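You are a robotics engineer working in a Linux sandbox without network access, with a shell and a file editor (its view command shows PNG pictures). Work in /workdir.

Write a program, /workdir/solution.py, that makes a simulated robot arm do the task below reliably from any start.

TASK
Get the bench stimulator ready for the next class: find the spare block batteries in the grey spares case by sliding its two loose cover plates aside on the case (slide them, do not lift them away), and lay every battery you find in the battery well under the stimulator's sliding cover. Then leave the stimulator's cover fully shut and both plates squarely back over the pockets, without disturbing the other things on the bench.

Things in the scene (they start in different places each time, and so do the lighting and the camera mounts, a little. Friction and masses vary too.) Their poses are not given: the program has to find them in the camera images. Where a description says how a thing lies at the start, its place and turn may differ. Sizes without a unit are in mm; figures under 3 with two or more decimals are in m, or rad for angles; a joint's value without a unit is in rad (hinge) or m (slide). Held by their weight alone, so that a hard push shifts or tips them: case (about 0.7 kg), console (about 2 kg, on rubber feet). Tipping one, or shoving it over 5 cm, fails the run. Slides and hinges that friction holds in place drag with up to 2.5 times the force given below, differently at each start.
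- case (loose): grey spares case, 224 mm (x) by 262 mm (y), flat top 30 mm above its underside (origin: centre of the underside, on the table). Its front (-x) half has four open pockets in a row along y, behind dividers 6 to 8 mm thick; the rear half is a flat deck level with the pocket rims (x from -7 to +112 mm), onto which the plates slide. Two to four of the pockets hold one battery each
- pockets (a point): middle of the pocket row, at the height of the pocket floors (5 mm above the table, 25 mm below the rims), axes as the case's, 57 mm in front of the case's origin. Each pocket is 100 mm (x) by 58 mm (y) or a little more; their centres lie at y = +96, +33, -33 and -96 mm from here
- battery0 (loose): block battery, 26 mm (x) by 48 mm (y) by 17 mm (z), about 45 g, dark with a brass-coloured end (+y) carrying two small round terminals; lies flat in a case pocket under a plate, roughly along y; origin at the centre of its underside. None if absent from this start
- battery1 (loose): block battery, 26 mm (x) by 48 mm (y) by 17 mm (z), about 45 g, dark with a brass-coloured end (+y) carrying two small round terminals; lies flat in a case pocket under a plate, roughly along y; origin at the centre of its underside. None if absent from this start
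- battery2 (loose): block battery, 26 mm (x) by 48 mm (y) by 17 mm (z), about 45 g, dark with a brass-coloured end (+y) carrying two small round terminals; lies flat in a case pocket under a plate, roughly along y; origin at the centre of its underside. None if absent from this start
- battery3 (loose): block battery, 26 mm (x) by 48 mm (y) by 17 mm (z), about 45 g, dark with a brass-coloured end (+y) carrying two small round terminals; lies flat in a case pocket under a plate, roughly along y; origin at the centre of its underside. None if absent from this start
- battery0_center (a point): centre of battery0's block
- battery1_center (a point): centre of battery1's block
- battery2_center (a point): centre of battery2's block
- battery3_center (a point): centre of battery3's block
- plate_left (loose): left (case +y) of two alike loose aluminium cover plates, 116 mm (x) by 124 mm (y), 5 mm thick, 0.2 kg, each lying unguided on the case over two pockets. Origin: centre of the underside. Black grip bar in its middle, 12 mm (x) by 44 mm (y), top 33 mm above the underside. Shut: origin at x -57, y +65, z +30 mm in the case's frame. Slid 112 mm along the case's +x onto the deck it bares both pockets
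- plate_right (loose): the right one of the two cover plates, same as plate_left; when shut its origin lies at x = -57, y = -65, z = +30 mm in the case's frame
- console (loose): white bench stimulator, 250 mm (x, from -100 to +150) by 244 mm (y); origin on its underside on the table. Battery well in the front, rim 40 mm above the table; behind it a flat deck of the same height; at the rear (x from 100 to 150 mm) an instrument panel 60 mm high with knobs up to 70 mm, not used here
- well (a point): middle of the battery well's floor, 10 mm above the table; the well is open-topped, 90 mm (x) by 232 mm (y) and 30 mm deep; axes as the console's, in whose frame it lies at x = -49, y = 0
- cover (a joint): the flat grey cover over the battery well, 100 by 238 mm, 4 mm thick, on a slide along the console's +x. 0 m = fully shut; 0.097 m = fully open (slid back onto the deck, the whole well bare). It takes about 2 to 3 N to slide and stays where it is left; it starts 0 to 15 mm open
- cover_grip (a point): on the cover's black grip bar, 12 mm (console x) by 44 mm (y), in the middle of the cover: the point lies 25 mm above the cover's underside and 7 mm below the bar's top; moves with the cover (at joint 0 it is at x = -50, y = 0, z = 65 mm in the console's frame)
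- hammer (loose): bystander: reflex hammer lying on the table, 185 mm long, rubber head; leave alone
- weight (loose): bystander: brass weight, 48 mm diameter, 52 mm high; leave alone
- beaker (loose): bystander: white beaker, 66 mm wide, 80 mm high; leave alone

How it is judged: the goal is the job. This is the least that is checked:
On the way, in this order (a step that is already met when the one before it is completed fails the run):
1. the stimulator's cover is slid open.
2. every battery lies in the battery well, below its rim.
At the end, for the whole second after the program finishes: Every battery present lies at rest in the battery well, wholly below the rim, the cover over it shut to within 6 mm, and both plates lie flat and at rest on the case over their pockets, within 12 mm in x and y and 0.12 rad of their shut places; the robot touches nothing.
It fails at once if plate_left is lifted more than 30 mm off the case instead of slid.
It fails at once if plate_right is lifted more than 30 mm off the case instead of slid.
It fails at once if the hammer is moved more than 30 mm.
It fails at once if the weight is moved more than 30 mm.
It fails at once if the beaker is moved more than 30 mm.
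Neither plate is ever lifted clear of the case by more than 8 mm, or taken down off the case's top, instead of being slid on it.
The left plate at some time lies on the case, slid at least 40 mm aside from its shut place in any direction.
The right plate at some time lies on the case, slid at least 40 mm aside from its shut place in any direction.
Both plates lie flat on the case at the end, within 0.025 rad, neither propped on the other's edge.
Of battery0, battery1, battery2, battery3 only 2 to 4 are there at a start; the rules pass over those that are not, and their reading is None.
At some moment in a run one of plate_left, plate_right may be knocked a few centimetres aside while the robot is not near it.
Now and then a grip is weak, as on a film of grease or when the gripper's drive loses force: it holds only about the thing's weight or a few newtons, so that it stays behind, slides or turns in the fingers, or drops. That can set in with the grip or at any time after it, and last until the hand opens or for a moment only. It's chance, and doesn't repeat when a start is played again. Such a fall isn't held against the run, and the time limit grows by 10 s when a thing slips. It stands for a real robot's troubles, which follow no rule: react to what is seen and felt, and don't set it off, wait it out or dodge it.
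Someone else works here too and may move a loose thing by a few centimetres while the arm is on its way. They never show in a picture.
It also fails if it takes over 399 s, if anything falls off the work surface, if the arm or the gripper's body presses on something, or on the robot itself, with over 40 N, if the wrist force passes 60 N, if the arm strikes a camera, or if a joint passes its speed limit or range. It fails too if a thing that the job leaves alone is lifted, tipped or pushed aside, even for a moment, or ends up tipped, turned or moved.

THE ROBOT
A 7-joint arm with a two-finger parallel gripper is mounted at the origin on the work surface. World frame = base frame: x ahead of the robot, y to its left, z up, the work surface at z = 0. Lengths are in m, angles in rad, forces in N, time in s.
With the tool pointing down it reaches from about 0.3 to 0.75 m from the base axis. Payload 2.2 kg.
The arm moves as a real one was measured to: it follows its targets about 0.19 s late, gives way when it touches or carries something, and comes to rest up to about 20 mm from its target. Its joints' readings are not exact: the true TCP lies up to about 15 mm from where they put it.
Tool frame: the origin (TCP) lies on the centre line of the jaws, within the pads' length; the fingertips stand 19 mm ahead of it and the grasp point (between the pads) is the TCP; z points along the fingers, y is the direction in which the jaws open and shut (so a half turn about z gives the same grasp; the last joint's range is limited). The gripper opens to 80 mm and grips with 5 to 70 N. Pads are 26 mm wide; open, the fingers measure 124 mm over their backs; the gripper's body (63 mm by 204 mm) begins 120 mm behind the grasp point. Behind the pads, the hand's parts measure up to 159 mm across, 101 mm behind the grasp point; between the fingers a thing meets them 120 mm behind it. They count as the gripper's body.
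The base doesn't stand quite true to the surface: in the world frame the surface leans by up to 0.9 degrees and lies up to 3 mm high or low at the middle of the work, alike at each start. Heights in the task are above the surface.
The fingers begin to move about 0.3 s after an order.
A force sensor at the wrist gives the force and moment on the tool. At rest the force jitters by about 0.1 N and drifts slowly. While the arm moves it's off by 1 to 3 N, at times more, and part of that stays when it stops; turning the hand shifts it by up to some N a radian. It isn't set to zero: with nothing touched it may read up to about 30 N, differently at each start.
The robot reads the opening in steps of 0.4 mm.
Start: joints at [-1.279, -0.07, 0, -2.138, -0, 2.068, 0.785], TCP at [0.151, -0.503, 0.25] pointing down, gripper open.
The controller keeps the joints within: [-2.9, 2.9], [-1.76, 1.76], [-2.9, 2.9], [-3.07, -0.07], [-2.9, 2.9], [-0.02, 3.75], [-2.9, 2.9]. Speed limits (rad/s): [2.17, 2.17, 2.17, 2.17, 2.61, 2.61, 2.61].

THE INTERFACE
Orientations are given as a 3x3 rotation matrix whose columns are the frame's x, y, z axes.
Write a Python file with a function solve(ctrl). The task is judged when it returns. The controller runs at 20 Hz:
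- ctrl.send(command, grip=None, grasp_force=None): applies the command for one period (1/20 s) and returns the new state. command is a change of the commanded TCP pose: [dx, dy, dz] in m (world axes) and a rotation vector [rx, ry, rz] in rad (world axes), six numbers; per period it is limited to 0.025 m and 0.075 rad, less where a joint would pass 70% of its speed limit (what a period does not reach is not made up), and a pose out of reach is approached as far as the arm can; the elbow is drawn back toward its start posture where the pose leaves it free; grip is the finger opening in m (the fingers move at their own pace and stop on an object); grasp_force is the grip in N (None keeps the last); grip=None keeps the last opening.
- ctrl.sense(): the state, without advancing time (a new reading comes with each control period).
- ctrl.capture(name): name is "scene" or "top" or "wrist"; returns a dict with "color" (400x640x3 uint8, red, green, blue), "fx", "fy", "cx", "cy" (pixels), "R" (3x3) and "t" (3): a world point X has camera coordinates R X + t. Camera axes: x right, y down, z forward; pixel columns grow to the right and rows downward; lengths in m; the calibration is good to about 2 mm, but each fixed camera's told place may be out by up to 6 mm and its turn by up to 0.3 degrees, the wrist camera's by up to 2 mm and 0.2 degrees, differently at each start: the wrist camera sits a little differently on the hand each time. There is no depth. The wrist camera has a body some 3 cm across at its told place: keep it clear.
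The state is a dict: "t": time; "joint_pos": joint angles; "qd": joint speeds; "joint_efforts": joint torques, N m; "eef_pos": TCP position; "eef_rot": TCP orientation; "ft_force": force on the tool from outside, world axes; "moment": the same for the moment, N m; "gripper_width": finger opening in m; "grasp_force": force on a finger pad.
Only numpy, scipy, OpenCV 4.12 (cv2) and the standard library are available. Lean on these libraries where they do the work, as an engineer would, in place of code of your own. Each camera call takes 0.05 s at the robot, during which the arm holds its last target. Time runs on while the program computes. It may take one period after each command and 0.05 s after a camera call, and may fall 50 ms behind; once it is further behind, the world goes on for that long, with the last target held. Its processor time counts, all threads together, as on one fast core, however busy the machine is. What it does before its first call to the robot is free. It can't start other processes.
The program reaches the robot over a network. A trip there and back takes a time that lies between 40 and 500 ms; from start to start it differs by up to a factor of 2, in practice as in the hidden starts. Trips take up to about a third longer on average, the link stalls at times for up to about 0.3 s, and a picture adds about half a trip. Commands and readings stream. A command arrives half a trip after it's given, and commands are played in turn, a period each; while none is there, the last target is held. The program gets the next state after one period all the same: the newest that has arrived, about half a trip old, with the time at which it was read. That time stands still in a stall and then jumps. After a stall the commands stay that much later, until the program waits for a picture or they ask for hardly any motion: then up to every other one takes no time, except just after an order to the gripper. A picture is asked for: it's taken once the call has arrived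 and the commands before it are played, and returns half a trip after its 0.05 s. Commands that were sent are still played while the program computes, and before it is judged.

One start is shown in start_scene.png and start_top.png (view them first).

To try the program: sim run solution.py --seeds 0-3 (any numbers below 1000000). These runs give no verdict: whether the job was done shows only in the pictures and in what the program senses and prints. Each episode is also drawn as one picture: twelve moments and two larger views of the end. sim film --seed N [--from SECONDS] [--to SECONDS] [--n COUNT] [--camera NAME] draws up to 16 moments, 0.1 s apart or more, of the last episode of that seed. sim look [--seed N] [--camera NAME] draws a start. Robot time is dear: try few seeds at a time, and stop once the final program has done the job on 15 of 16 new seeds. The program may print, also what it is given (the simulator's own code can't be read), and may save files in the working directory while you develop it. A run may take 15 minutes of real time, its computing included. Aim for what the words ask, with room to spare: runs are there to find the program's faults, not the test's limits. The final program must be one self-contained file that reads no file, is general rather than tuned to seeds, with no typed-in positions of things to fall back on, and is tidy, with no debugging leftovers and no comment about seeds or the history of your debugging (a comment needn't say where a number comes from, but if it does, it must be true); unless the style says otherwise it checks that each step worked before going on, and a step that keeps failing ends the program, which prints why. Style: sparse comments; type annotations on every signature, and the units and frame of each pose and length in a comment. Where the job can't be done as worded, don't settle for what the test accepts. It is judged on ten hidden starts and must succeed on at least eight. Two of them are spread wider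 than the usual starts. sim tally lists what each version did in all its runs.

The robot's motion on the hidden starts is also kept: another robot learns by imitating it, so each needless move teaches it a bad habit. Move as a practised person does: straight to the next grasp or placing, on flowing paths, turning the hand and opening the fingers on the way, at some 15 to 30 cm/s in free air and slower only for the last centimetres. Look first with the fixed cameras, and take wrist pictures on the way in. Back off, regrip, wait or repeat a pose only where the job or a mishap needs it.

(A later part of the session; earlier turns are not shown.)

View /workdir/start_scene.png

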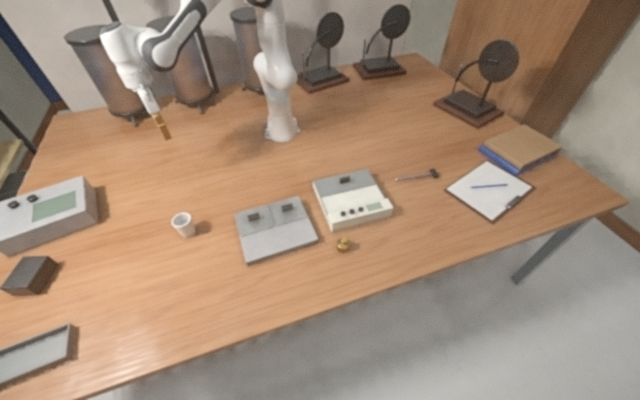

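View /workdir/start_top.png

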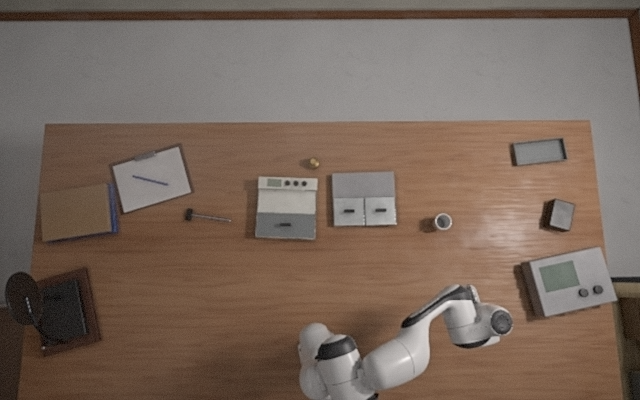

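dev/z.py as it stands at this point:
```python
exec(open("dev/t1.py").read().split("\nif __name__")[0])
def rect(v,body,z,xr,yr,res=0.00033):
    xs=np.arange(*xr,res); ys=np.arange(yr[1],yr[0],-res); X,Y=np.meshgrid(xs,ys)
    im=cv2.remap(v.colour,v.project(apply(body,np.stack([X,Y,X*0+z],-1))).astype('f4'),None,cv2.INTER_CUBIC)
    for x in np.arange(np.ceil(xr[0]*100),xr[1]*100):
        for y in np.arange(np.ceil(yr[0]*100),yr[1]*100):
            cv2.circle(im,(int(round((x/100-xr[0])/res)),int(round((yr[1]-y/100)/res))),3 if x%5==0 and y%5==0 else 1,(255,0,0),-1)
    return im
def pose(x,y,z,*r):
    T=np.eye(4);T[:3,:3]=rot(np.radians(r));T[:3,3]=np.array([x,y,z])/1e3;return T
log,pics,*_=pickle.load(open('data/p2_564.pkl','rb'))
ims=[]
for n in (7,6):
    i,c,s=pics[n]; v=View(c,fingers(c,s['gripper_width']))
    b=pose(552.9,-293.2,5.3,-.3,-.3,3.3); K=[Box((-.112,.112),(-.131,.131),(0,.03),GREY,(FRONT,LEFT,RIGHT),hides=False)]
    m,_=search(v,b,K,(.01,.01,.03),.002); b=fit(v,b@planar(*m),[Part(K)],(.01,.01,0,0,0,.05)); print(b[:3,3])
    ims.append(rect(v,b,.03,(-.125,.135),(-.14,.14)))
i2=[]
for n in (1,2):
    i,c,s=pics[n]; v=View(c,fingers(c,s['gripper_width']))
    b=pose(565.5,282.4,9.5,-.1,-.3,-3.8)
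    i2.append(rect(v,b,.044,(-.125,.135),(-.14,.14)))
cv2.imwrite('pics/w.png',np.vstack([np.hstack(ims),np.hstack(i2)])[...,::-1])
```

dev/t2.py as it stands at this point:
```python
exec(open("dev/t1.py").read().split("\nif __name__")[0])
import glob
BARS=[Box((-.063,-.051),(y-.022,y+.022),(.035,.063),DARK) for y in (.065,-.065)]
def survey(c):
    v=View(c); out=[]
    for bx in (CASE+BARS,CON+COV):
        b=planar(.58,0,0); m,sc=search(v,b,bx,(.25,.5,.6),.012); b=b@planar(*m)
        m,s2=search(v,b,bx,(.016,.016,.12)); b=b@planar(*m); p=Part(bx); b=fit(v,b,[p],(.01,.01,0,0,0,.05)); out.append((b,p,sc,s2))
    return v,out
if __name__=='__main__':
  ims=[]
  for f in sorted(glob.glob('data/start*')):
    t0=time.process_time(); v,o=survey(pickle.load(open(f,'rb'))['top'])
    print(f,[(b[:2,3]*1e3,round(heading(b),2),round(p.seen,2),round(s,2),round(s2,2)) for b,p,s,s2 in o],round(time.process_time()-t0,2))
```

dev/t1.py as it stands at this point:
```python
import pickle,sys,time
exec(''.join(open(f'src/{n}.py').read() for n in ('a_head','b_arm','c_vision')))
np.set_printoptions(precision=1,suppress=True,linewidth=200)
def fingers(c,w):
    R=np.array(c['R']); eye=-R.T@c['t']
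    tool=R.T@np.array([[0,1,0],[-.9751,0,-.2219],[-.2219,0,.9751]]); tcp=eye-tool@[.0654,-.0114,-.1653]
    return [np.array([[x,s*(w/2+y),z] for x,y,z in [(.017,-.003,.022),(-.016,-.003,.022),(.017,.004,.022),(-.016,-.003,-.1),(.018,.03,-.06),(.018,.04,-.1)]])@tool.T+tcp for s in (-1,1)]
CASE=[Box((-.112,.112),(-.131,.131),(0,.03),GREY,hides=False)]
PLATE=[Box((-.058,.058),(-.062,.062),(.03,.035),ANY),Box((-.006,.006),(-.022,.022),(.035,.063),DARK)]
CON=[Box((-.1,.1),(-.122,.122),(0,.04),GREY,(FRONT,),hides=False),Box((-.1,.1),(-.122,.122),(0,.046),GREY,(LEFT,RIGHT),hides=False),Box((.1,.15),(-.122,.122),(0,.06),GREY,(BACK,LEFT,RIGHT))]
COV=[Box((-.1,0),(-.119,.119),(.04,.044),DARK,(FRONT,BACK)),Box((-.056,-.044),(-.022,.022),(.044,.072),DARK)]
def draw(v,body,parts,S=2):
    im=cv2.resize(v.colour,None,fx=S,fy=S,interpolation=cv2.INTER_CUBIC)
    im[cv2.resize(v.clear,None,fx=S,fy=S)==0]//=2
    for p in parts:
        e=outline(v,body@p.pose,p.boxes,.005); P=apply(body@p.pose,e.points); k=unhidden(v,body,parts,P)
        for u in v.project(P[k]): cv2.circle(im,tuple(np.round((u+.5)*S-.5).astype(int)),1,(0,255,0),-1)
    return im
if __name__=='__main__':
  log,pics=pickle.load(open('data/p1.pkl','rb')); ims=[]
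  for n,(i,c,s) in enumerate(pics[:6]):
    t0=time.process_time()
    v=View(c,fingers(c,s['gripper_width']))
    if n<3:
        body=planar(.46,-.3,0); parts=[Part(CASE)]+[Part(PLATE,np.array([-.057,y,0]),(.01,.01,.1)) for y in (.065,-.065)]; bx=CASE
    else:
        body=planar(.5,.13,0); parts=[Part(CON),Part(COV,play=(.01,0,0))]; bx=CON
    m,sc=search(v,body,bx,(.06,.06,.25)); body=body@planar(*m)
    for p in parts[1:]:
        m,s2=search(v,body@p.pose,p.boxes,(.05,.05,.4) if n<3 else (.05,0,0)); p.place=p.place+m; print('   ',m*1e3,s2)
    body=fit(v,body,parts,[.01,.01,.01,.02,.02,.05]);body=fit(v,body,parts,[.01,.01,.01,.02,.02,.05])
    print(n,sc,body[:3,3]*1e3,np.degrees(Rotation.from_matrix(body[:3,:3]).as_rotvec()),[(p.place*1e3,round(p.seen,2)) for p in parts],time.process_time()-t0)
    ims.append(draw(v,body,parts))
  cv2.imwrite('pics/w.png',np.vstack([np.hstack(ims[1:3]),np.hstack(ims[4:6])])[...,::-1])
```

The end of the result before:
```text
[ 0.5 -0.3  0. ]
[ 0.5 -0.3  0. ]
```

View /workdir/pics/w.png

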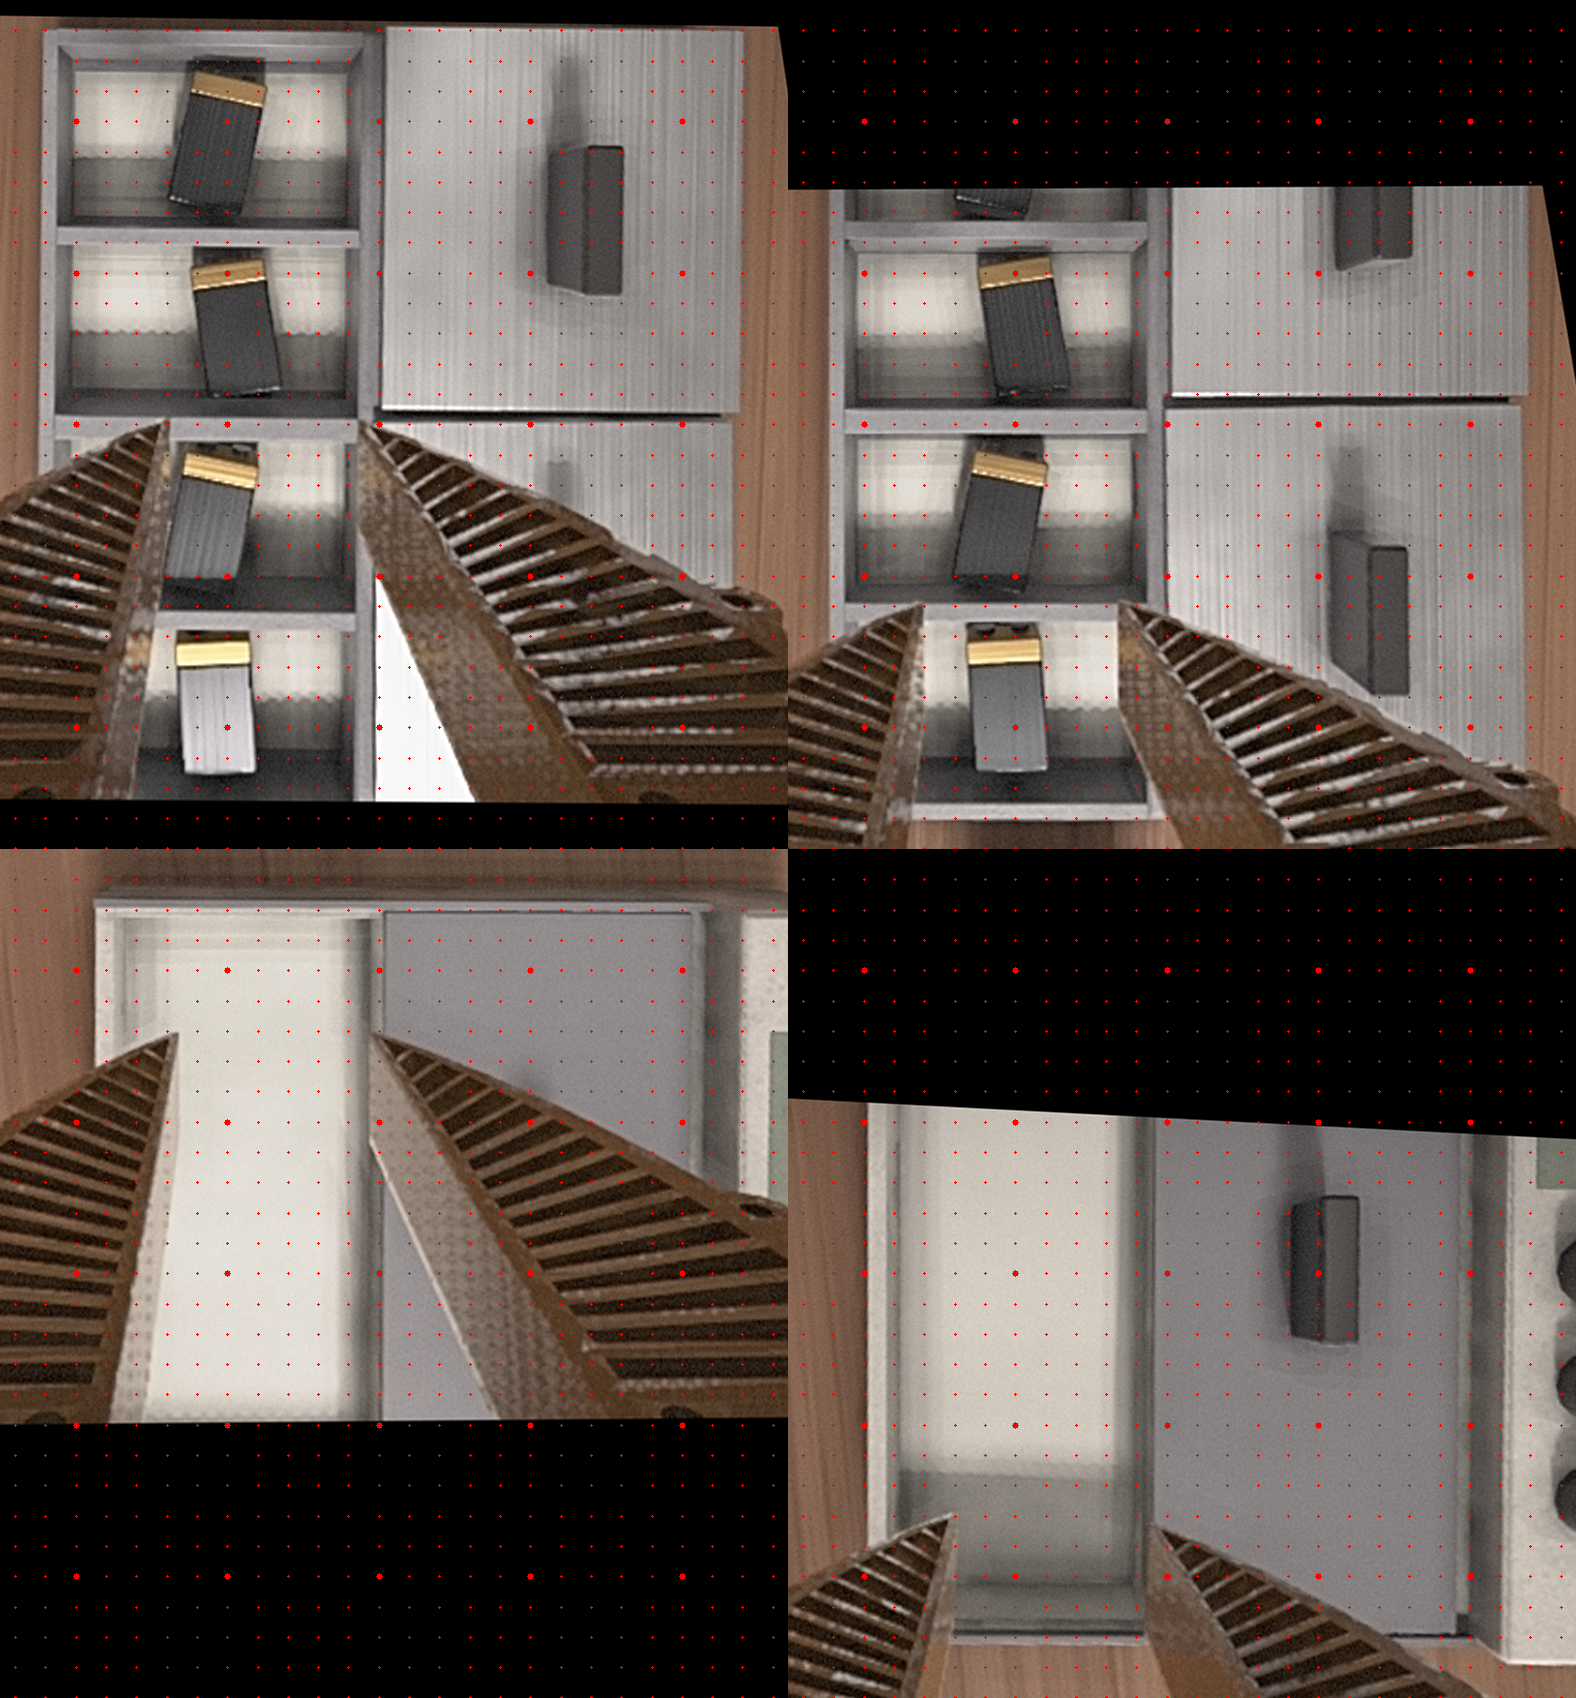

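```bash
cd /workdir; cat > dev/z.py <<'E'
import pickle,numpy as np,cv2
ims=[]
for f,ns in (('data/p2_660.pkl',(2,6,7)),('data/p2_564.pkl',(1,6,7))):
    log,pics,*_=pickle.load(open(f,'rb'))
    a=[];b=[]
    for n in ns:
        c=pics[n][1]['color']; r,g,bl=cv2.split(cv2.GaussianBlur(c.astype('f4'),(0,0),.8)); t=r+g+bl+15
        y=(g-bl-0.9*np.abs(r-g)*0-0.9*(r-g))/t
        a.append(c); b.append(cv2.applyColorMap(np.clip(y*1000+128,0,255).astype('u1'),cv2.COLORMAP_TURBO)[...,::-1])
    ims+= [np.hstack(a),np.hstack(b)]
cv2.imwrite('pics/w.png',np.vstack(ims)[...,::-1])
import glob
for f in sorted(glob.glob('data/start*')):
    c=pickle.load(open(f,'rb'))['top']['color'].astype('f4'); w=c[235:270,150:500].reshape(-1,3); r,g,b=np.median(w,0); t=r+g+b+15
    print(np.median(w,0),round((r-b)/t,3),round((g-b-.9*(r-g))/t,3))
E
python3 dev/z.py
```

View /workdir/pics/w.png

```text
[134.  96.  73.] 0.192 -0.035
[141. 104.  82.] 0.173 -0.033
[125.  92.  68.] 0.19 -0.019
[124.  94.  74.] 0.163 -0.023
[125.  94.  73.] 0.169 -0.022
[122.  92.  72.] 0.166 -0.023
[126.  95.  72.] 0.175 -0.016
[120.  89.  71.] 0.166 -0.034
[125. 101.  80.] 0.14 -0.002
[131. 101.  81.] 0.152 -0.021
[128.  93.  72.] 0.182 -0.034
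[128.  99.  74.] 0.171 -0.003
[143. 104.  80.] 0.184 -0.032
[119.  89.  71.] 0.163 -0.031
[115.  86.  68.] 0.165 -0.029
[128.  97.  78.] 0.157 -0.028
```

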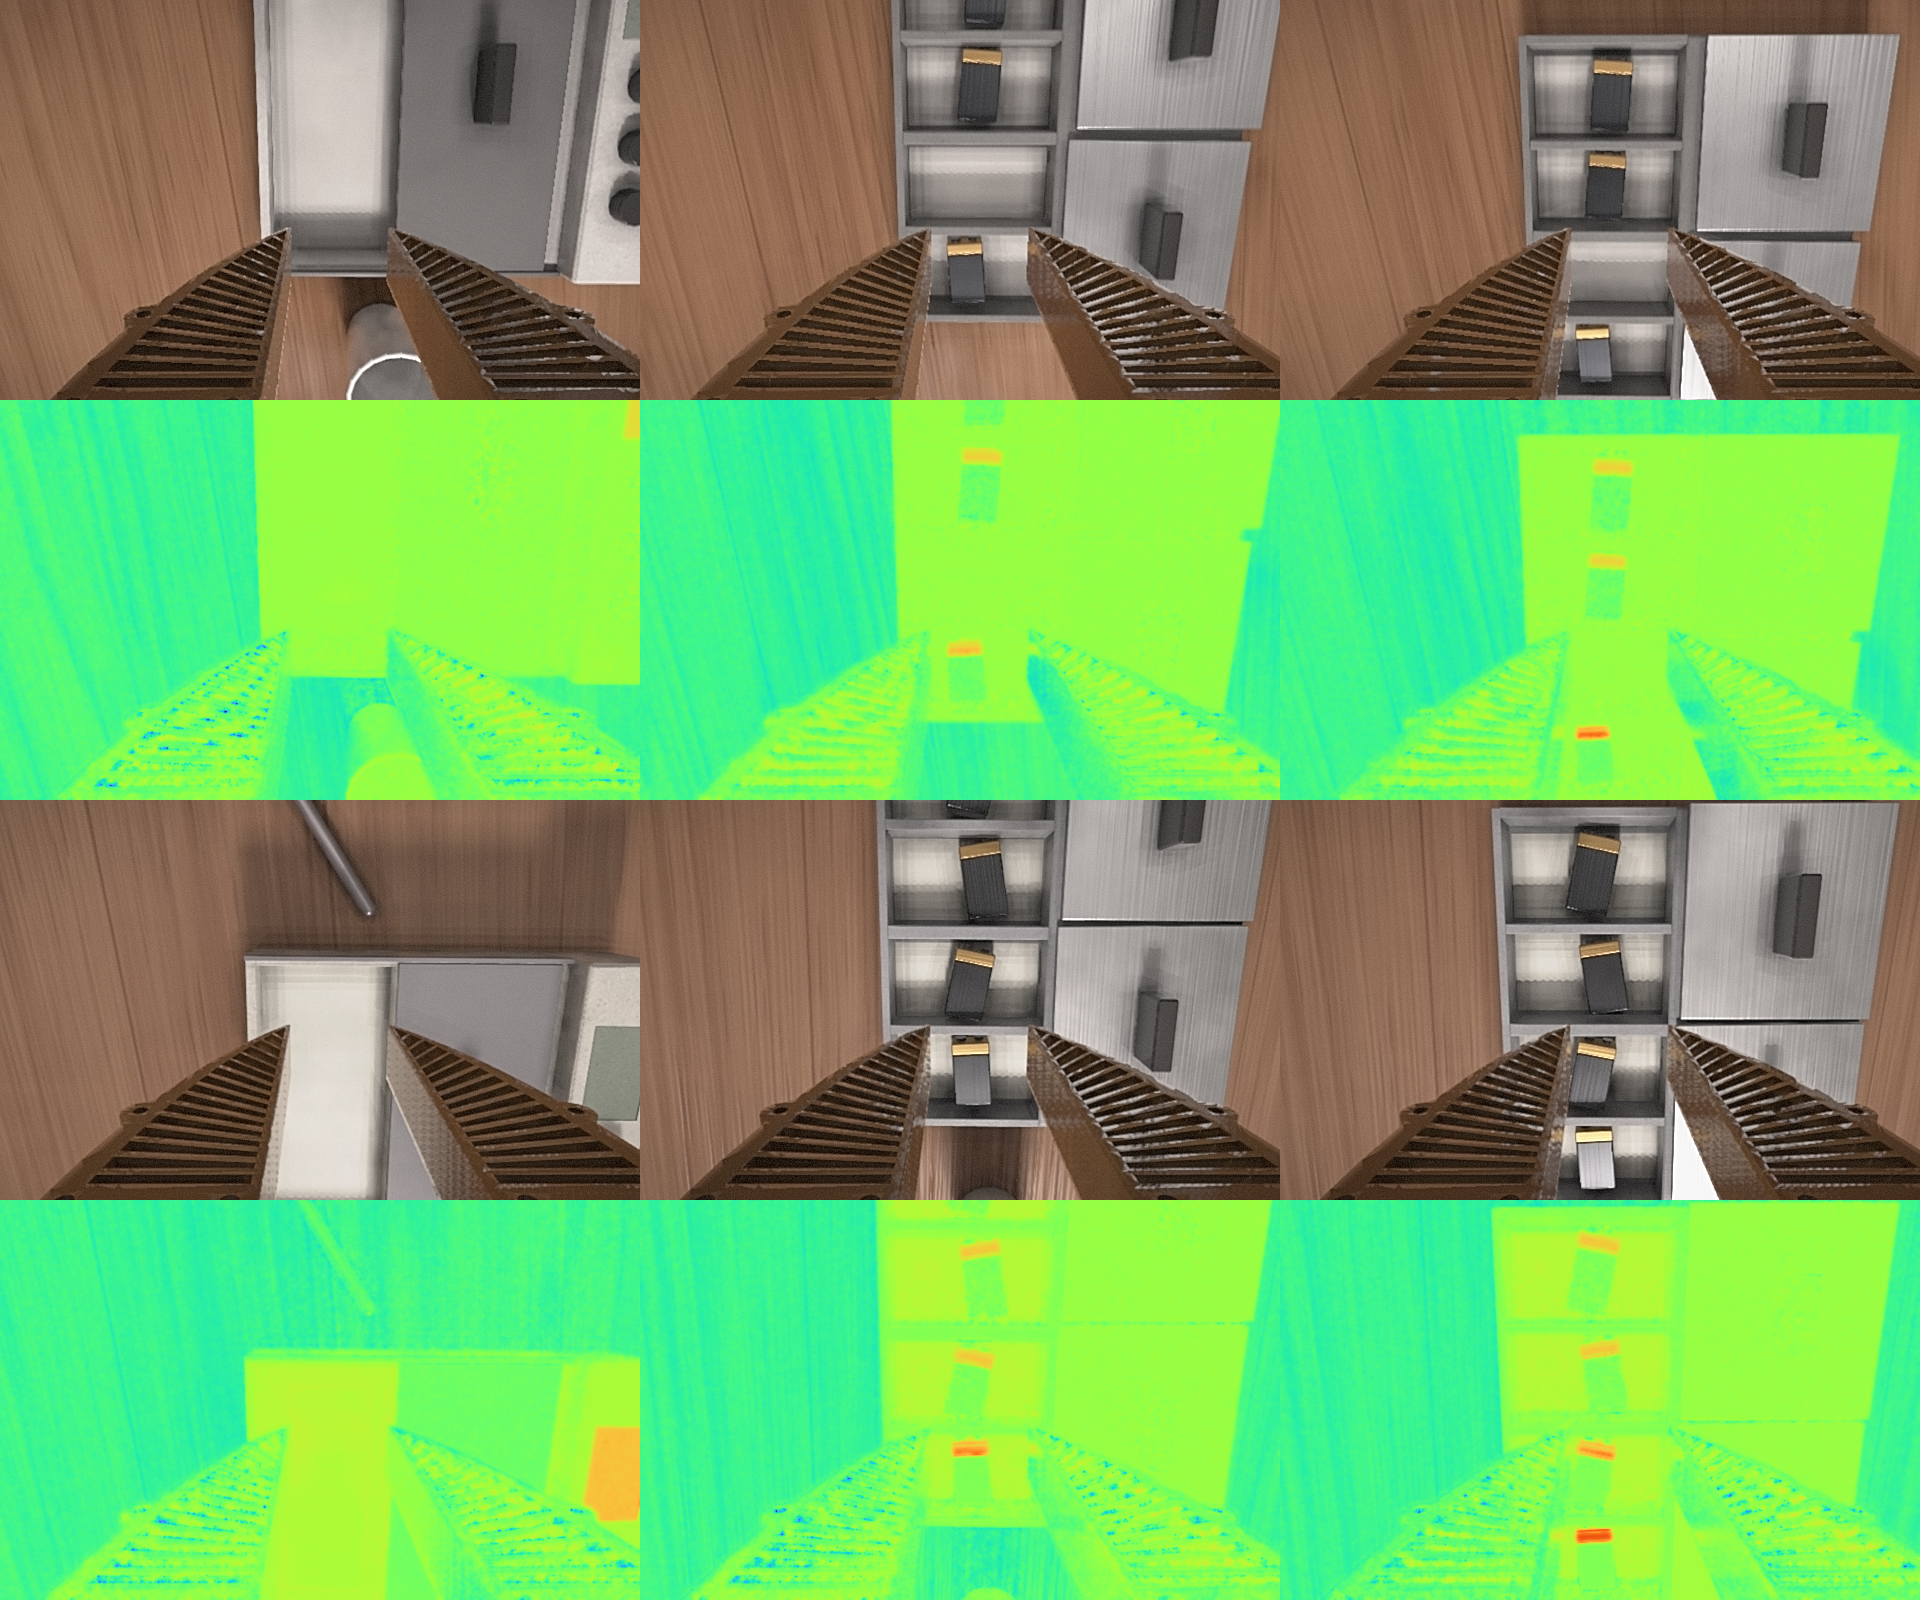

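```bash
cd /workdir; cat > dev/probe3.py <<'E'
import os; os.chdir('/workdir'); __name__='x'
exec(open('dev/t2.py').read().split('\nif __name__')[0])
def solve(ctrl):
    log=[];pics=[]
    arm=Arm(ctrl); st=arm.step
    def step(p,y,g=None,f=None): st(p,y,g,f); log.append((p,y,arm.state,arm.sent_position,arm.sent_rotation,arm.joints,arm.drag))
    arm.step=step
    top=ctrl.capture('top'); v,o=survey(top); case,con=o[0][0],o[1][0]
    for k,b in ((1,con),(0,case)):
        for x,y,z,a in ((-.05,0,.2,0),(.09,-.02,.2,0),(0,-.11,.3,0),(0,.06,.25,0),(-.1,-.02,.19,0),(.02,-.03,.25,.8),(-.03,-.03,.25,-.8)):
            arm.follow([Waypoint(apply(b,[x,y,z]),heading(b)+a,FAST)]); arm.hold(.3)
            c=ctrl.capture('wrist'); pics.append((k,len(log),c,ctrl.sense()))
    top2=ctrl.capture('top')
    name=f'/workdir/data/p3_{int(case[0,3]*1e3)}.pkl'; print(name); pickle.dump((log,pics,case,con,top,top2),open(name,'wb'))
E
sim run dev/probe3.py --seeds 4-5
```

```text
seed 4: ran (27.5 s)
  peaks (forces smoothed over 0.04 s; joint_speed as a share of its limit): {'wrist_N': 1.91, 'joint_speed': 0.56}
  printed:
    /workdir/data/p3_533.pkl
seed 5: ran (33.27 s, 0.08 s of it while the program computed)
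  peaks (forces smoothed over 0.04 s; joint_speed as a share of its limit): {'wrist_N': 1.97, 'joint_speed': 0.55}
  printed:
    /workdir/data/p3_526.pkl
seed 4 drawn, picture: /workdir/pics/film_25_4.png
seed 5 drawn, picture: /workdir/pics/film_25_5.png
2 run
```

```bash
cd /workdir; cat > dev/cal.py <<'E'
exec(open("dev/t1.py").read().split("\nif __name__")[0])
from scipy.optimize import least_squares
np.set_printoptions(precision=2)
CAM=np.eye(4); CAM[:3,:3]=np.array([[0,1,0],[-.9751,0,-.2219],[-.2219,0,.9751]]).T
def T6(x): T=np.eye(4);T[:3,:3]=rot(x[3:]);T[:3,3]=x[:3];return T
def l6(T): return np.r_[T[:3,3],cv2.Rodrigues(T[:3,:3])[0].ravel()]
def hand(q): p,R,*_=kinematics(q); T=np.eye(4);T[:3,:3]=R;T[:3,3]=p;return T
def campose(c): T=np.eye(4);T[:3,:3]=c['R'];T[:3,3]=c['t'];return np.linalg.inv(T)
log,pics=pickle.load(open('data/p1.pkl','rb')); MOUNT=np.linalg.inv(hand(pics[6][2]['joint_pos']))@campose(pics[6][1]); print(MOUNT[:3,3]*1e3)
def joints_at(c,q):
    H=campose(c)@np.linalg.inv(MOUNT)
    for i in range(3):
        p,R,J,_=kinematics(q); q=q+np.linalg.pinv(J)@np.r_[H[:3,3]-p,cv2.Rodrigues(H[:3,:3]@R.T)[0].ravel()]
    return q
data=[]
for f in ('data/p3_533.pkl','data/p3_526.pkl'):
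    log,pics,case,con,top,top2=pickle.load(open(f,'rb')); obs=[]; print(f,l6(case)*1e3,l6(con)*1e3)
    kp=[Part(CASE)]+[Part(PLATE,np.array([-.057,y,0]),(.003,.003,.03)) for y in (.065,-.065)]; cp=[Part(CON),Part(COV,np.array([.007,0,0]),play=(.01,0,0))]
    for k,i,c,s in pics:
        v=View(c,fingers(c,s['gripper_width'])); b=(case,con)[k]@planar(0,0,0,.007); parts=(kp,cp)[k]
        m,sc=search(v,b,parts[0].boxes,(.024,.024,.07),.003); b=b@planar(*m)
        for _ in range(3): b=fit(v,b,parts,[.02,.02,.02,.03,.03,.05])
        print(k,l6(b)*1e3,[round(p.seen,2) for p in parts],[p.place*1e3 for p in parts[1:]])
        obs.append((k,joints_at(c,s['joint_pos']),np.linalg.inv(campose(c))@b))
    data.append((obs,case,con))
def res(x,obs,B):
    r=[]
    for k,q,rel in obs:
        e=l6(np.linalg.inv(B[k]@T6(x[13+6*k:19+6*k]))@hand(q+x[:7])@MOUNT@T6(x[7:13])@rel); r.append(e/[.0006,.0006,.001,.006,.006,.002])
    return np.r_[np.ravel(r),x[:7]/.03,x[7:13]/[.0012,.0012,.0012,.002,.002,.002],x[13:]/np.tile([.008,.008,.006,.012,.012,.012],2)]
if __name__=='__main__':
  for obs,case,con in data:
    o=least_squares(res,np.zeros(25),args=(obs,(case,con)),loss='soft_l1'); x=o.x*1e3
    print('off',x[:7],'\n sd',np.sqrt(np.diag(np.linalg.inv(o.jac.T@o.jac)))[:7]*1e3,'\ncam',x[7:13],'\nbodies',x[13:]); print(o.fun[:84].reshape(-1,6).std(0), res(o.x*np.r_[np.zeros(13),np.ones(12)],obs,(case,con))[:84].reshape(-1,6).std(0))
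E
python3 dev/cal.py
```

```text
[  65.4   -11.34 -165.31]
data/p3_533.pkl [ 533.19  178.45    0.      0.      0.   -126.83] [ 524.06 -222.14    0.      0.      0.   -103.24]
1 [ 534.58 -225.54    4.68  -10.29   -8.22  -64.18] [0.97, 0.9] [array([3.24, 0.  , 0.  ])]
1 [ 534.13 -229.86    5.65   -4.15  -31.96  -63.94] [0.92, 0.84] [array([4.15, 0.  , 0.  ])]
1 [ 529.36 -230.51    3.22  -11.27  -22.46  -63.99] [1.0, 0.93] [array([3.92, 0.  , 0.  ])]
1 [ 537.11 -227.66    5.49   -8.05  -12.61  -64.48] [1.0, 0.97] [array([3.44, 0.  , 0.  ])]
1 [ 534.54 -225.8     2.86    2.61  -19.39  -62.28] [0.91, 0.92] [array([2.93, 0.  , 0.  ])]
1 [ 533.18 -228.57    4.54   -4.89  -13.58  -64.14] [0.96, 0.96] [array([3.38, 0.  , 0.  ])]
1 [ 533.4  -226.49    4.12   -8.32  -21.68  -64.04] [0.98, 0.98] [array([3.98, 0.  , 0.  ])]
0 [545.69 181.07   7.23  13.4  -18.87 -87.72] [0.95, 0.98, 0.96] [array([-55.59,  66.76,  -7.26]), array([-54.25, -65.13,  12.42])]
0 [544.52 174.4    5.54   1.51 -31.37 -93.35] [0.98, 0.91, 0.88] [array([-57.39,  67.08,  -0.3 ]), array([-54.93, -64.35,  18.47])]
0 [542.21 175.56   4.57   0.05  -4.74 -94.49] [0.98, 1.0, 0.93] [array([-56.94,  68.21,  -0.94]), array([-54.99, -63.08,  16.25])]
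0 [548.2  178.83   7.11 -13.87  -6.47 -98.33] [0.96, 0.95, 0.79] [array([-57.01,  65.55,   2.61]), array([-54.61, -63.61,  20.3 ])]
0 [544.88 181.91   7.01   6.91 -24.58 -92.44] [1.0, 0.98, 0.89] [array([-55.63,  67.65,  -0.6 ]), array([-53.73, -63.96,  18.93])]
0 [543.52 177.28   8.22  11.56 -28.47 -90.09] [1.0, 0.9, 0.95] [array([-55.  ,  67.09,  -2.78]), array([-53.28, -63.6 ,  12.88])]
0 [544.24 179.36   8.62  11.12 -20.85 -92.48] [1.0, 0.96, 0.95] [array([-55.05,  66.9 ,  -4.05]), array([-53.  , -63.97,  12.91])]
data/p3_526.pkl [ 526.35 -283.78    0.      0.      0.    -70.79] [ 607.54  276.78    0.      0.      0.   -140.11]
1 [ 608.36  280.94   12.72   13.03    6.   -106.68] [0.98, 0.92] [array([7.24, 0.  , 0.  ])]
1 [ 607.52  274.89   10.35   11.28   -1.98 -109.51] [1.0, 0.9] [array([8.78, 0.  , 0.  ])]
1 [ 605.24  277.05   12.43   14.51   10.66 -109.35] [1.0, 0.85] [array([7.62, 0.  , 0.  ])]
1 [ 610.07  279.26   12.62   11.09    1.28 -110.1 ] [0.97, 0.85] [array([8.09, 0.  , 0.  ])]
1 [ 608.18  284.72   15.05    9.04  -12.94 -106.8 ] [1.0, 0.88] [array([6.5, 0. , 0. ])]
1 [ 606.09  278.15   12.47   10.25    4.62 -109.06] [1.0, 0.96] [array([7.58, 0.  , 0.  ])]
1 [ 608.3   278.86   12.63   20.7     6.39 -109.69] [1.0, 0.9] [array([7.97, 0.  , 0.  ])]
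0 [ 533.   -286.68    4.84   -7.58  -18.68  -31.06] [0.99, 1.0, 0.93] [array([-51.76,  66.01,  -6.74]), array([-52.52, -65.48,  -9.08])]
0 [ 533.02 -290.73    4.56   -2.34  -33.98  -34.19] [0.98, 0.89, 0.95] [array([-53.32,  65.51,  -4.26]), array([-53.78, -65.66,  -4.17])]
0 [ 529.63 -291.74    0.91   -3.55    7.82  -37.86] [0.98, 0.89, 0.93] [array([-54.72,  67.82,   6.99]), array([-54.61, -63.14,  -1.11])]
0 [ 535.4  -288.62    6.41   -0.81  -19.71  -34.59] [1.0, 0.88, 0.85] [array([-52.03,  65.59,  -3.47]), array([-52.68, -65.13,  -9.16])]
0 [ 531.98 -288.59    2.58   -5.05  -36.65  -34.1 ] [0.97, 0.81, 0.84] [array([-50.76,  64.72,  -4.72]), array([-51.46, -62.8 ,  -0.4 ])]
0 [ 530.29 -290.29    5.31    2.8   -25.05  -32.23] [1.0, 0.93, 0.97] [array([-51.66,  66.43,  -4.88]), array([-52.3 , -63.93,  -7.25])]
0 [ 532.23 -289.93    5.27   -0.74  -15.76  -33.61] [1.0, 0.89, 0.95] [array([-51.78,  66.17,  -1.99]), array([-52.38, -64.31,  -7.57])]
off [-0.49  9.8  -4.58 -9.32 10.14  0.38 24.82] 
 sd [10.17  6.47  5.92  6.5   3.19  5.71  5.86] 
cam [-0.11  0.05 -0.25  0.12  0.74  0.27] 
bodies [ 3.6  -1.44 -2.72  7.92 -0.2  -0.85  3.02 -0.77 -5.02  8.26 -4.54  4.52]
[0.68 1.03 0.99 1.25 1.41 0.97] [3.12 6.77 1.16 1.53 1.43 1.13]
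off [-4.87  7.36  0.11 -9.    9.56 -3.45 23.49] 
 sd [9.27 4.53 5.61 5.16 2.87 4.66 4.75] 
cam [-0.67  1.44  0.19  0.17  0.01  0.23] 
bodies [-2.32 -1.72 -3.8  13.39 -6.35  3.58 -8.93 -3.03  3.38  9.9  25.11 -0.56]
[0.95 1.2  1.1  0.65 1.76 0.62] [2.58 8.47 1.64 1.55 1.94 0.91]
```

```bash
cd /workdir; cat > dev/cal2.py <<'E'
import io,contextlib
with contextlib.redirect_stdout(io.StringIO()): exec(open("dev/cal.py").read().split("\ndata=[]")[0])
D=[];B=[];TOP=[]
for si,f in enumerate(('data/p3_533.pkl','data/p3_526.pkl')):
    log,pics,case,con,top,top2=pickle.load(open(f,'rb')); B.append((case,con))
    kp=[Part(CASE)]+[Part(PLATE,np.array([-.057,y,0]),(.003,.003,.03)) for y in (.065,-.065)]; cp=[Part(CON),Part(COV,np.array([.007,0,0]),play=(.01,0,0))]
    for k,i,c,s in pics:
        v=View(c,fingers(c,s['gripper_width'])); b=(case,con)[k]@planar(0,0,0,.007); parts=(kp,cp)[k]
        m,sc=search(v,b,parts[0].boxes,(.024,.024,.07),.003); b=b@planar(*m)
        for _ in range(3): b=fit(v,b,parts,[.02,.02,.02,.03,.03,.05])
        q=joints_at(c,s['joint_pos']); L=[]
        for pi,p in enumerate(parts):
          for bi,bx in enumerate(p.boxes):
            e=outline(v,b@p.pose,[bx],.008); e=e[unhidden(v,b,parts,apply(b@p.pose,e.points))]
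            if not len(e.cues): continue
            px,n=normals(v,b@p.pose,e); miss,cl=edge_offsets(v,px,n,e.cues,3); g=cl>.5
            L.append((pi,bi,e[g],(px+miss[:,None]*n)[g],n[g]))
        D.append((si,k,q,L))
names=['f','cx','cy','k1','greybias','railz','raily','panelz','back','front','darkbias','anybias']
def res(x,detail=False):
    r=[];g=dict(zip(names,x[7:19])); tags=[]
    for si,k,q,L in D:
        y=x[19+25*si:44+25*si]; T=np.linalg.inv(hand(q+x[:7])@MOUNT@T6(y[:6]))@B[si][k]@T6(y[6+6*k:12+6*k])
        for pi,bi,e,px,n in L:
            P=e.points.copy()
            if k==0 and pi: P=apply(planar(*(np.array([-.057,(.065,-.065)[pi-1],0])+y[15+3*pi:18+3*pi])),P)
            if k==1 and pi: P[:,0]+=y[24]+.007
            if k==1 and pi==0:
                if bi==1: P[:,2]+=g['railz']*(P[:,2]>0); P+=e.outward*g['raily']*(P[:,2:]>0)
                if bi==2: P[:,2]+=g['panelz']*(P[:,2]>0); P[:,0]+=g['back']*e.outward[:,0]
                if bi==0: P[:,0]-=g['front']
            X=apply(T,P); u=X[:,:2]/X[:,2:]; u=u*(1+g['k1']*(u**2).sum(1,keepdims=True))*418.931*(1+g['f'])+[312.877+g['cx']*1e3,202.205+g['cy']*1e3]
            r.append((((u-px)*n).sum(1)+1e3*np.array([g['greybias'],g['darkbias'],g['anybias']])[e.cues])/2); tags+= [(k,pi,bi,*o[:2].astype(int)) for o in e.outward] if detail else []
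    if detail: return np.concatenate(r)*2,tags
    pr=[x[:7]/.03,x[7:19]/PR]
    for si in range(2): pr.append(x[19+25*si:44+25*si]/np.r_[[.0012]*3,[.002]*3,np.tile([.006,.006,.004,.008,.008,.008],2),[.01,.01,.1]*2,.01])
    return np.concatenate(r+pr)
for PR in (np.array([.01,.005,.005,.1,.002,.004,.002,.002,.002,.002,.001,.001]),np.array([1e-6,1e-6,1e-6,.1,.002,.004,.002,1e-6,1e-6,1e-6,.001,.001])):
    o=least_squares(res,np.zeros(69),loss='soft_l1',f_scale=.5); x=o.x*1e3; sd=np.sqrt(np.diag(np.linalg.inv(o.jac.T@o.jac)))*1e3
    print('cost',o.cost,'off',x[:7],sd[:7]); print({n:(round(a,2).item(),round(b,2).item()) for n,a,b in zip(names,x[7:19],sd[7:19])}); print(x[19:44],x[44:],sep='\n')
    r,t=res(o.x,True); print(r.std())
for u in sorted(set(t)): m=np.array([a==u for a in t]); print(np.array(u),m.sum(),r[m].mean().round(2),r[m].std().round(2))
E
time python3 dev/cal2.py
```

```text
cost 189.26002167151796 off [ 1.92  7.1  -3.38 -3.96  6.88 -3.89 29.1 ] [4.49 1.37 1.84 1.56 1.27 1.96 2.91]
{'f': (5.87, 3.66), 'cx': (-0.05, 0.67), 'cy': (1.61, 0.97), 'k1': (-2.71, 2.65), 'greybias': (0.39, 0.15), 'railz': (-1.57, 0.85), 'raily': (0.71, 0.28), 'panelz': (-1.54, 0.79), 'back': (0.18, 1.41), 'front': (0.01, 1.41), 'darkbias': (-0.33, 0.09), 'anybias': (-0.3, 0.09)}
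[-0.38  1.02 -0.09 -0.54  0.92  2.77  4.64 -0.02 -0.3   8.94 -2.24 -1.59  5.34 -1.25 -3.4   6.45 -2.13  2.1   1.65  1.77 -2.7   3.45  0.89 16.31 -3.96]
[-0.81  1.61  0.09 -2.32  0.3  -0.54  0.47 -2.35 -3.47  9.16  1.05  3.61 -6.46 -1.33  2.6   6.7   3.23 -0.68  4.81  1.04 -2.95  4.31  0.63 -6.38  0.85]
0.7185390881725396
cost 194.05597827186267 off [-0.24  7.11 -2.19 -4.41  7.81 -2.81 27.9 ] [4.4  1.38 1.74 1.33 1.06 1.59 2.95]
{'f': (0.0, 0.0), 'cx': (0.0, 0.0), 'cy': (0.0, 0.0), 'k1': (-4.8, 2.4), 'greybias': (0.46, 0.11), 'railz': (-1.07, 0.75), 'raily': (0.77, 0.27), 'panelz': (-0.0, 0.0), 'back': (-0.0, 0.0), 'front': (-0.0, 0.0), 'darkbias': (-0.28, 0.08), 'anybias': (-0.26, 0.09)}
[-0.25  0.36  0.03  0.25  0.73  2.4   4.97 -0.01  1.68  9.42 -2.57 -1.35  5.4  -1.46 -2.08  6.78  1.12  2.3   1.65  1.83 -2.92  3.43  0.86 16.21 -3.96]
[-0.68  1.2   0.17 -0.88  0.03 -0.69  0.68 -2.61 -1.47  9.47 -0.1   3.55 -6.31 -1.2   3.99  8.19  8.32 -0.74  4.79  1.09 -3.05  4.29  0.58 -6.45  0.82]
0.7262390323500644
[ 0  0  0 -1  0] 170 0.0 0.55
[ 0  0  0  0 -1] 286 -0.07 0.32
[0 0 0 0 1] 181 -0.05 0.59
[0 0 0 1 0] 330 0.01 0.28
[ 0  1  0 -1  0] 170 0.1 0.32
[ 0  1  0  0 -1] 187 -0.61 1.21
[0 1 0 0 1] 98 -0.38 0.2
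[0 1 0 1 0] 190 0.19 0.43
[ 0  1  1 -1  0] 52 0.77 0.57
[ 0  1  1  0 -1] 31 1.06 1.3
[0 1 1 0 1] 31 0.03 0.28
[0 1 1 1 0] 54 0.63 0.92
[ 0  2  0 -1  0] 171 0.11 0.2
[ 0  2  0  0 -1] 146 -0.16 0.68
[0 2 0 0 1] 187 -0.08 1.13
[0 2 0 1 0] 167 0.2 0.29
[ 0  2  1 -1  0] 55 0.43 0.72
[ 0  2  1  0 -1] 36 1.45 0.35
[0 2 1 0 1] 35 -0.03 0.76
[0 2 1 1 0] 49 0.49 1.03
[ 1  0  0 -1  0] 346 0.07 0.57
[ 1  0  1  0 -1] 247 -0.02 0.28
[1 0 1 0 1] 181 0.05 0.25
[ 1  0  2  0 -1] 53 0.2 0.33
[1 0 2 0 1] 36 0.41 0.51
[1 0 2 1 0] 229 0.03 0.2
[ 1  1  0 -1  0] 338 -0.51 0.83
[1 1 0 1 0] 350 -0.49 0.69
[ 1  1  1 -1  0] 68 0.17 0.72
[ 1  1  1  0 -1] 35 0.86 1.81
[1 1 1 0 1] 35 0.3 1.11
[1 1 1 1 0] 58 0.49 1.25

real	1m36.507s
user	1m55.006s
sys	0m0.252s
```

```bash
cd /workdir; cat > dev/ff.py <<'E'
exec(open("dev/t1.py").read().split("\nif __name__")[0])
np.set_printoptions(precision=2)
A=[];Y=[]
Wt=np.array([1e3]*3+[150]*3)
for f in ('data/p3_533.pkl','data/p3_526.pkl'):
    log,pics,*_=pickle.load(open(f,'rb'))
    for k,i,c,s in pics[:-1]:
        p,y,_,_,_,q,drag=log[i-1]; s=log[i+4][2]
        e=np.r_[s['eef_pos']-p,cv2.Rodrigues(s['eef_rot']@pointing_down(y).T)[0].ravel()]
        _,_,J,Jf=kinematics(q); C=J@np.linalg.inv(JOINT_STIFFNESS+Jf.T@FLANGE_STIFFNESS@Jf)
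        print(e*1e3,drag); A.append(np.c_[C*drag,C]*Wt[:,None]); Y.append(e*Wt)
A=np.vstack(A);Y=np.concatenate(Y)
x=np.linalg.solve(A.T@A+np.eye(14)*4,A.T@Y); print(FRICTION-x[:7],STANDING_TORQUE-x[7:]); print(np.sqrt((Y.reshape(-1,6)**2).mean(0)),(Y-A@x).reshape(-1,6).std(0))
E
python3 dev/ff.py
```

```text
[ 0.33 -0.14 -0.69  5.94 -1.86 -3.08] [ 1.    1.   -1.    1.   -1.    1.   -0.86]
[ 0.25 -0.48 -1.25  5.31  0.47  0.86] [ 1.    0.83 -1.    0.98  1.   -0.94 -0.27]
[-2.27 -2.89  4.01  7.24  4.71  0.7 ] [ 0.04 -1.   -1.    0.44  1.   -1.   -1.  ]
[-0.37 -0.22 -0.44  2.01  2.52 -4.62] [ 1.   -1.   -1.   -1.    1.    1.    0.95]
[-4.04 -4.7   0.58  5.57  0.07 -4.18] [-1.   -1.   -0.77 -1.   -0.44  1.   -1.  ]
[-0.6   0.49 -1.8   8.01  5.04 -0.44] [ 1.    1.    0.38  1.   -0.85 -1.   -1.  ]
[-0.1  -0.77 -0.01  2.35 -0.66  0.46] [-1.   -1.    0.42 -1.   -0.09  1.    1.  ]
[ 0.57  0.55  0.12  3.02 -1.28 -9.8 ] [ 1.  1. -1.  1. -1.  1.  1.]
[ 2.02  1.48 -2.08  7.49  3.04  1.68] [ 1.    0.86 -1.    0.99  0.78 -0.96 -1.  ]
[-6.68 -3.99  3.3  -0.93  8.12 -0.91] [ 0.62 -0.99 -1.   -1.    0.83 -1.   -0.89]
[ 2.66  1.33 -1.39  5.52 -3.16 -4.36] [ 1.    0.93 -1.    1.   -0.34  1.    0.59]
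[-0.91 -1.66  2.33 -0.63 -3.39  2.47] [ 1.   -0.97 -1.   -1.    0.4   1.   -0.59]
[ 0.38 -1.93 -1.11  5.82  6.31 -3.27] [-1.    1.   -0.25  1.   -0.58 -1.   -0.97]
[ 2.43  0.44 -1.55  1.7  -5.04  1.61] [ 1.   -0.5  -1.    0.89  1.   -0.56 -1.  ]
[ 2.77  0.13 -1.71  0.22 -5.49  0.73] [ 1.    0.39 -1.    0.91  1.   -0.67 -1.  ]
[-5.41 -2.67  1.75 -6.41 14.25  1.48] [ 1.   -1.   -1.   -1.    1.   -0.98 -1.  ]
[ 1.18  1.72 -0.98  2.9   0.04 -1.24] [ 1.    0.79 -1.    0.98  1.   -0.91 -0.19]
[ 0.27 -0.52  0.53 -1.58 -1.15  1.87] [ 1. -1. -1. -1.  1.  1. -1.]
[ 0.34 -0.61 -1.1   4.89  5.44 -2.64] [ 1.    0.95 -1.    0.99  0.11 -0.98 -1.  ]
[ 1.65 -0.49 -0.75 -5.67 -2.08  4.73] [-1.   -1.    1.   -1.    0.28  1.    1.  ]
[-0.61 -0.61 -0.43  3.02 -0.84  1.64] [-1.    0.79  1.    0.99  0.12  0.79 -0.44]
[ 1.76 -0.55 -2.66  7.03 -1.95  0.17] [-1.    0.61  1.    0.96 -1.   -0.83  1.  ]
[-0.27  0.48  4.66  8.31 -4.04  6.39] [-1.   -1.    1.    0.99 -1.   -0.94  0.03]
[ 1.17  3.78 -0.62  5.53  1.82 -0.29] [ 0.43 -1.    1.   -1.   -1.    1.    1.  ]
[-1.62 -0.73 -0.15  7.81 -0.41  3.57] [-1.   -0.99  1.   -1.   -0.91  1.   -1.  ]
[-1.14 -0.09 -1.82  5.5   6.3   0.08] [-0.96  1.    1.    1.   -0.23 -1.   -0.97]
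[0.01 0.52 0.06 0.77 0.64 0.68 0.4 ] [ 0.31 -1.72 -0.1   0.74  0.02  0.19  0.01]
[2.28 1.81 1.86 0.79 0.69 0.49] [1.64 1.23 1.44 0.7  0.62 0.48]
```

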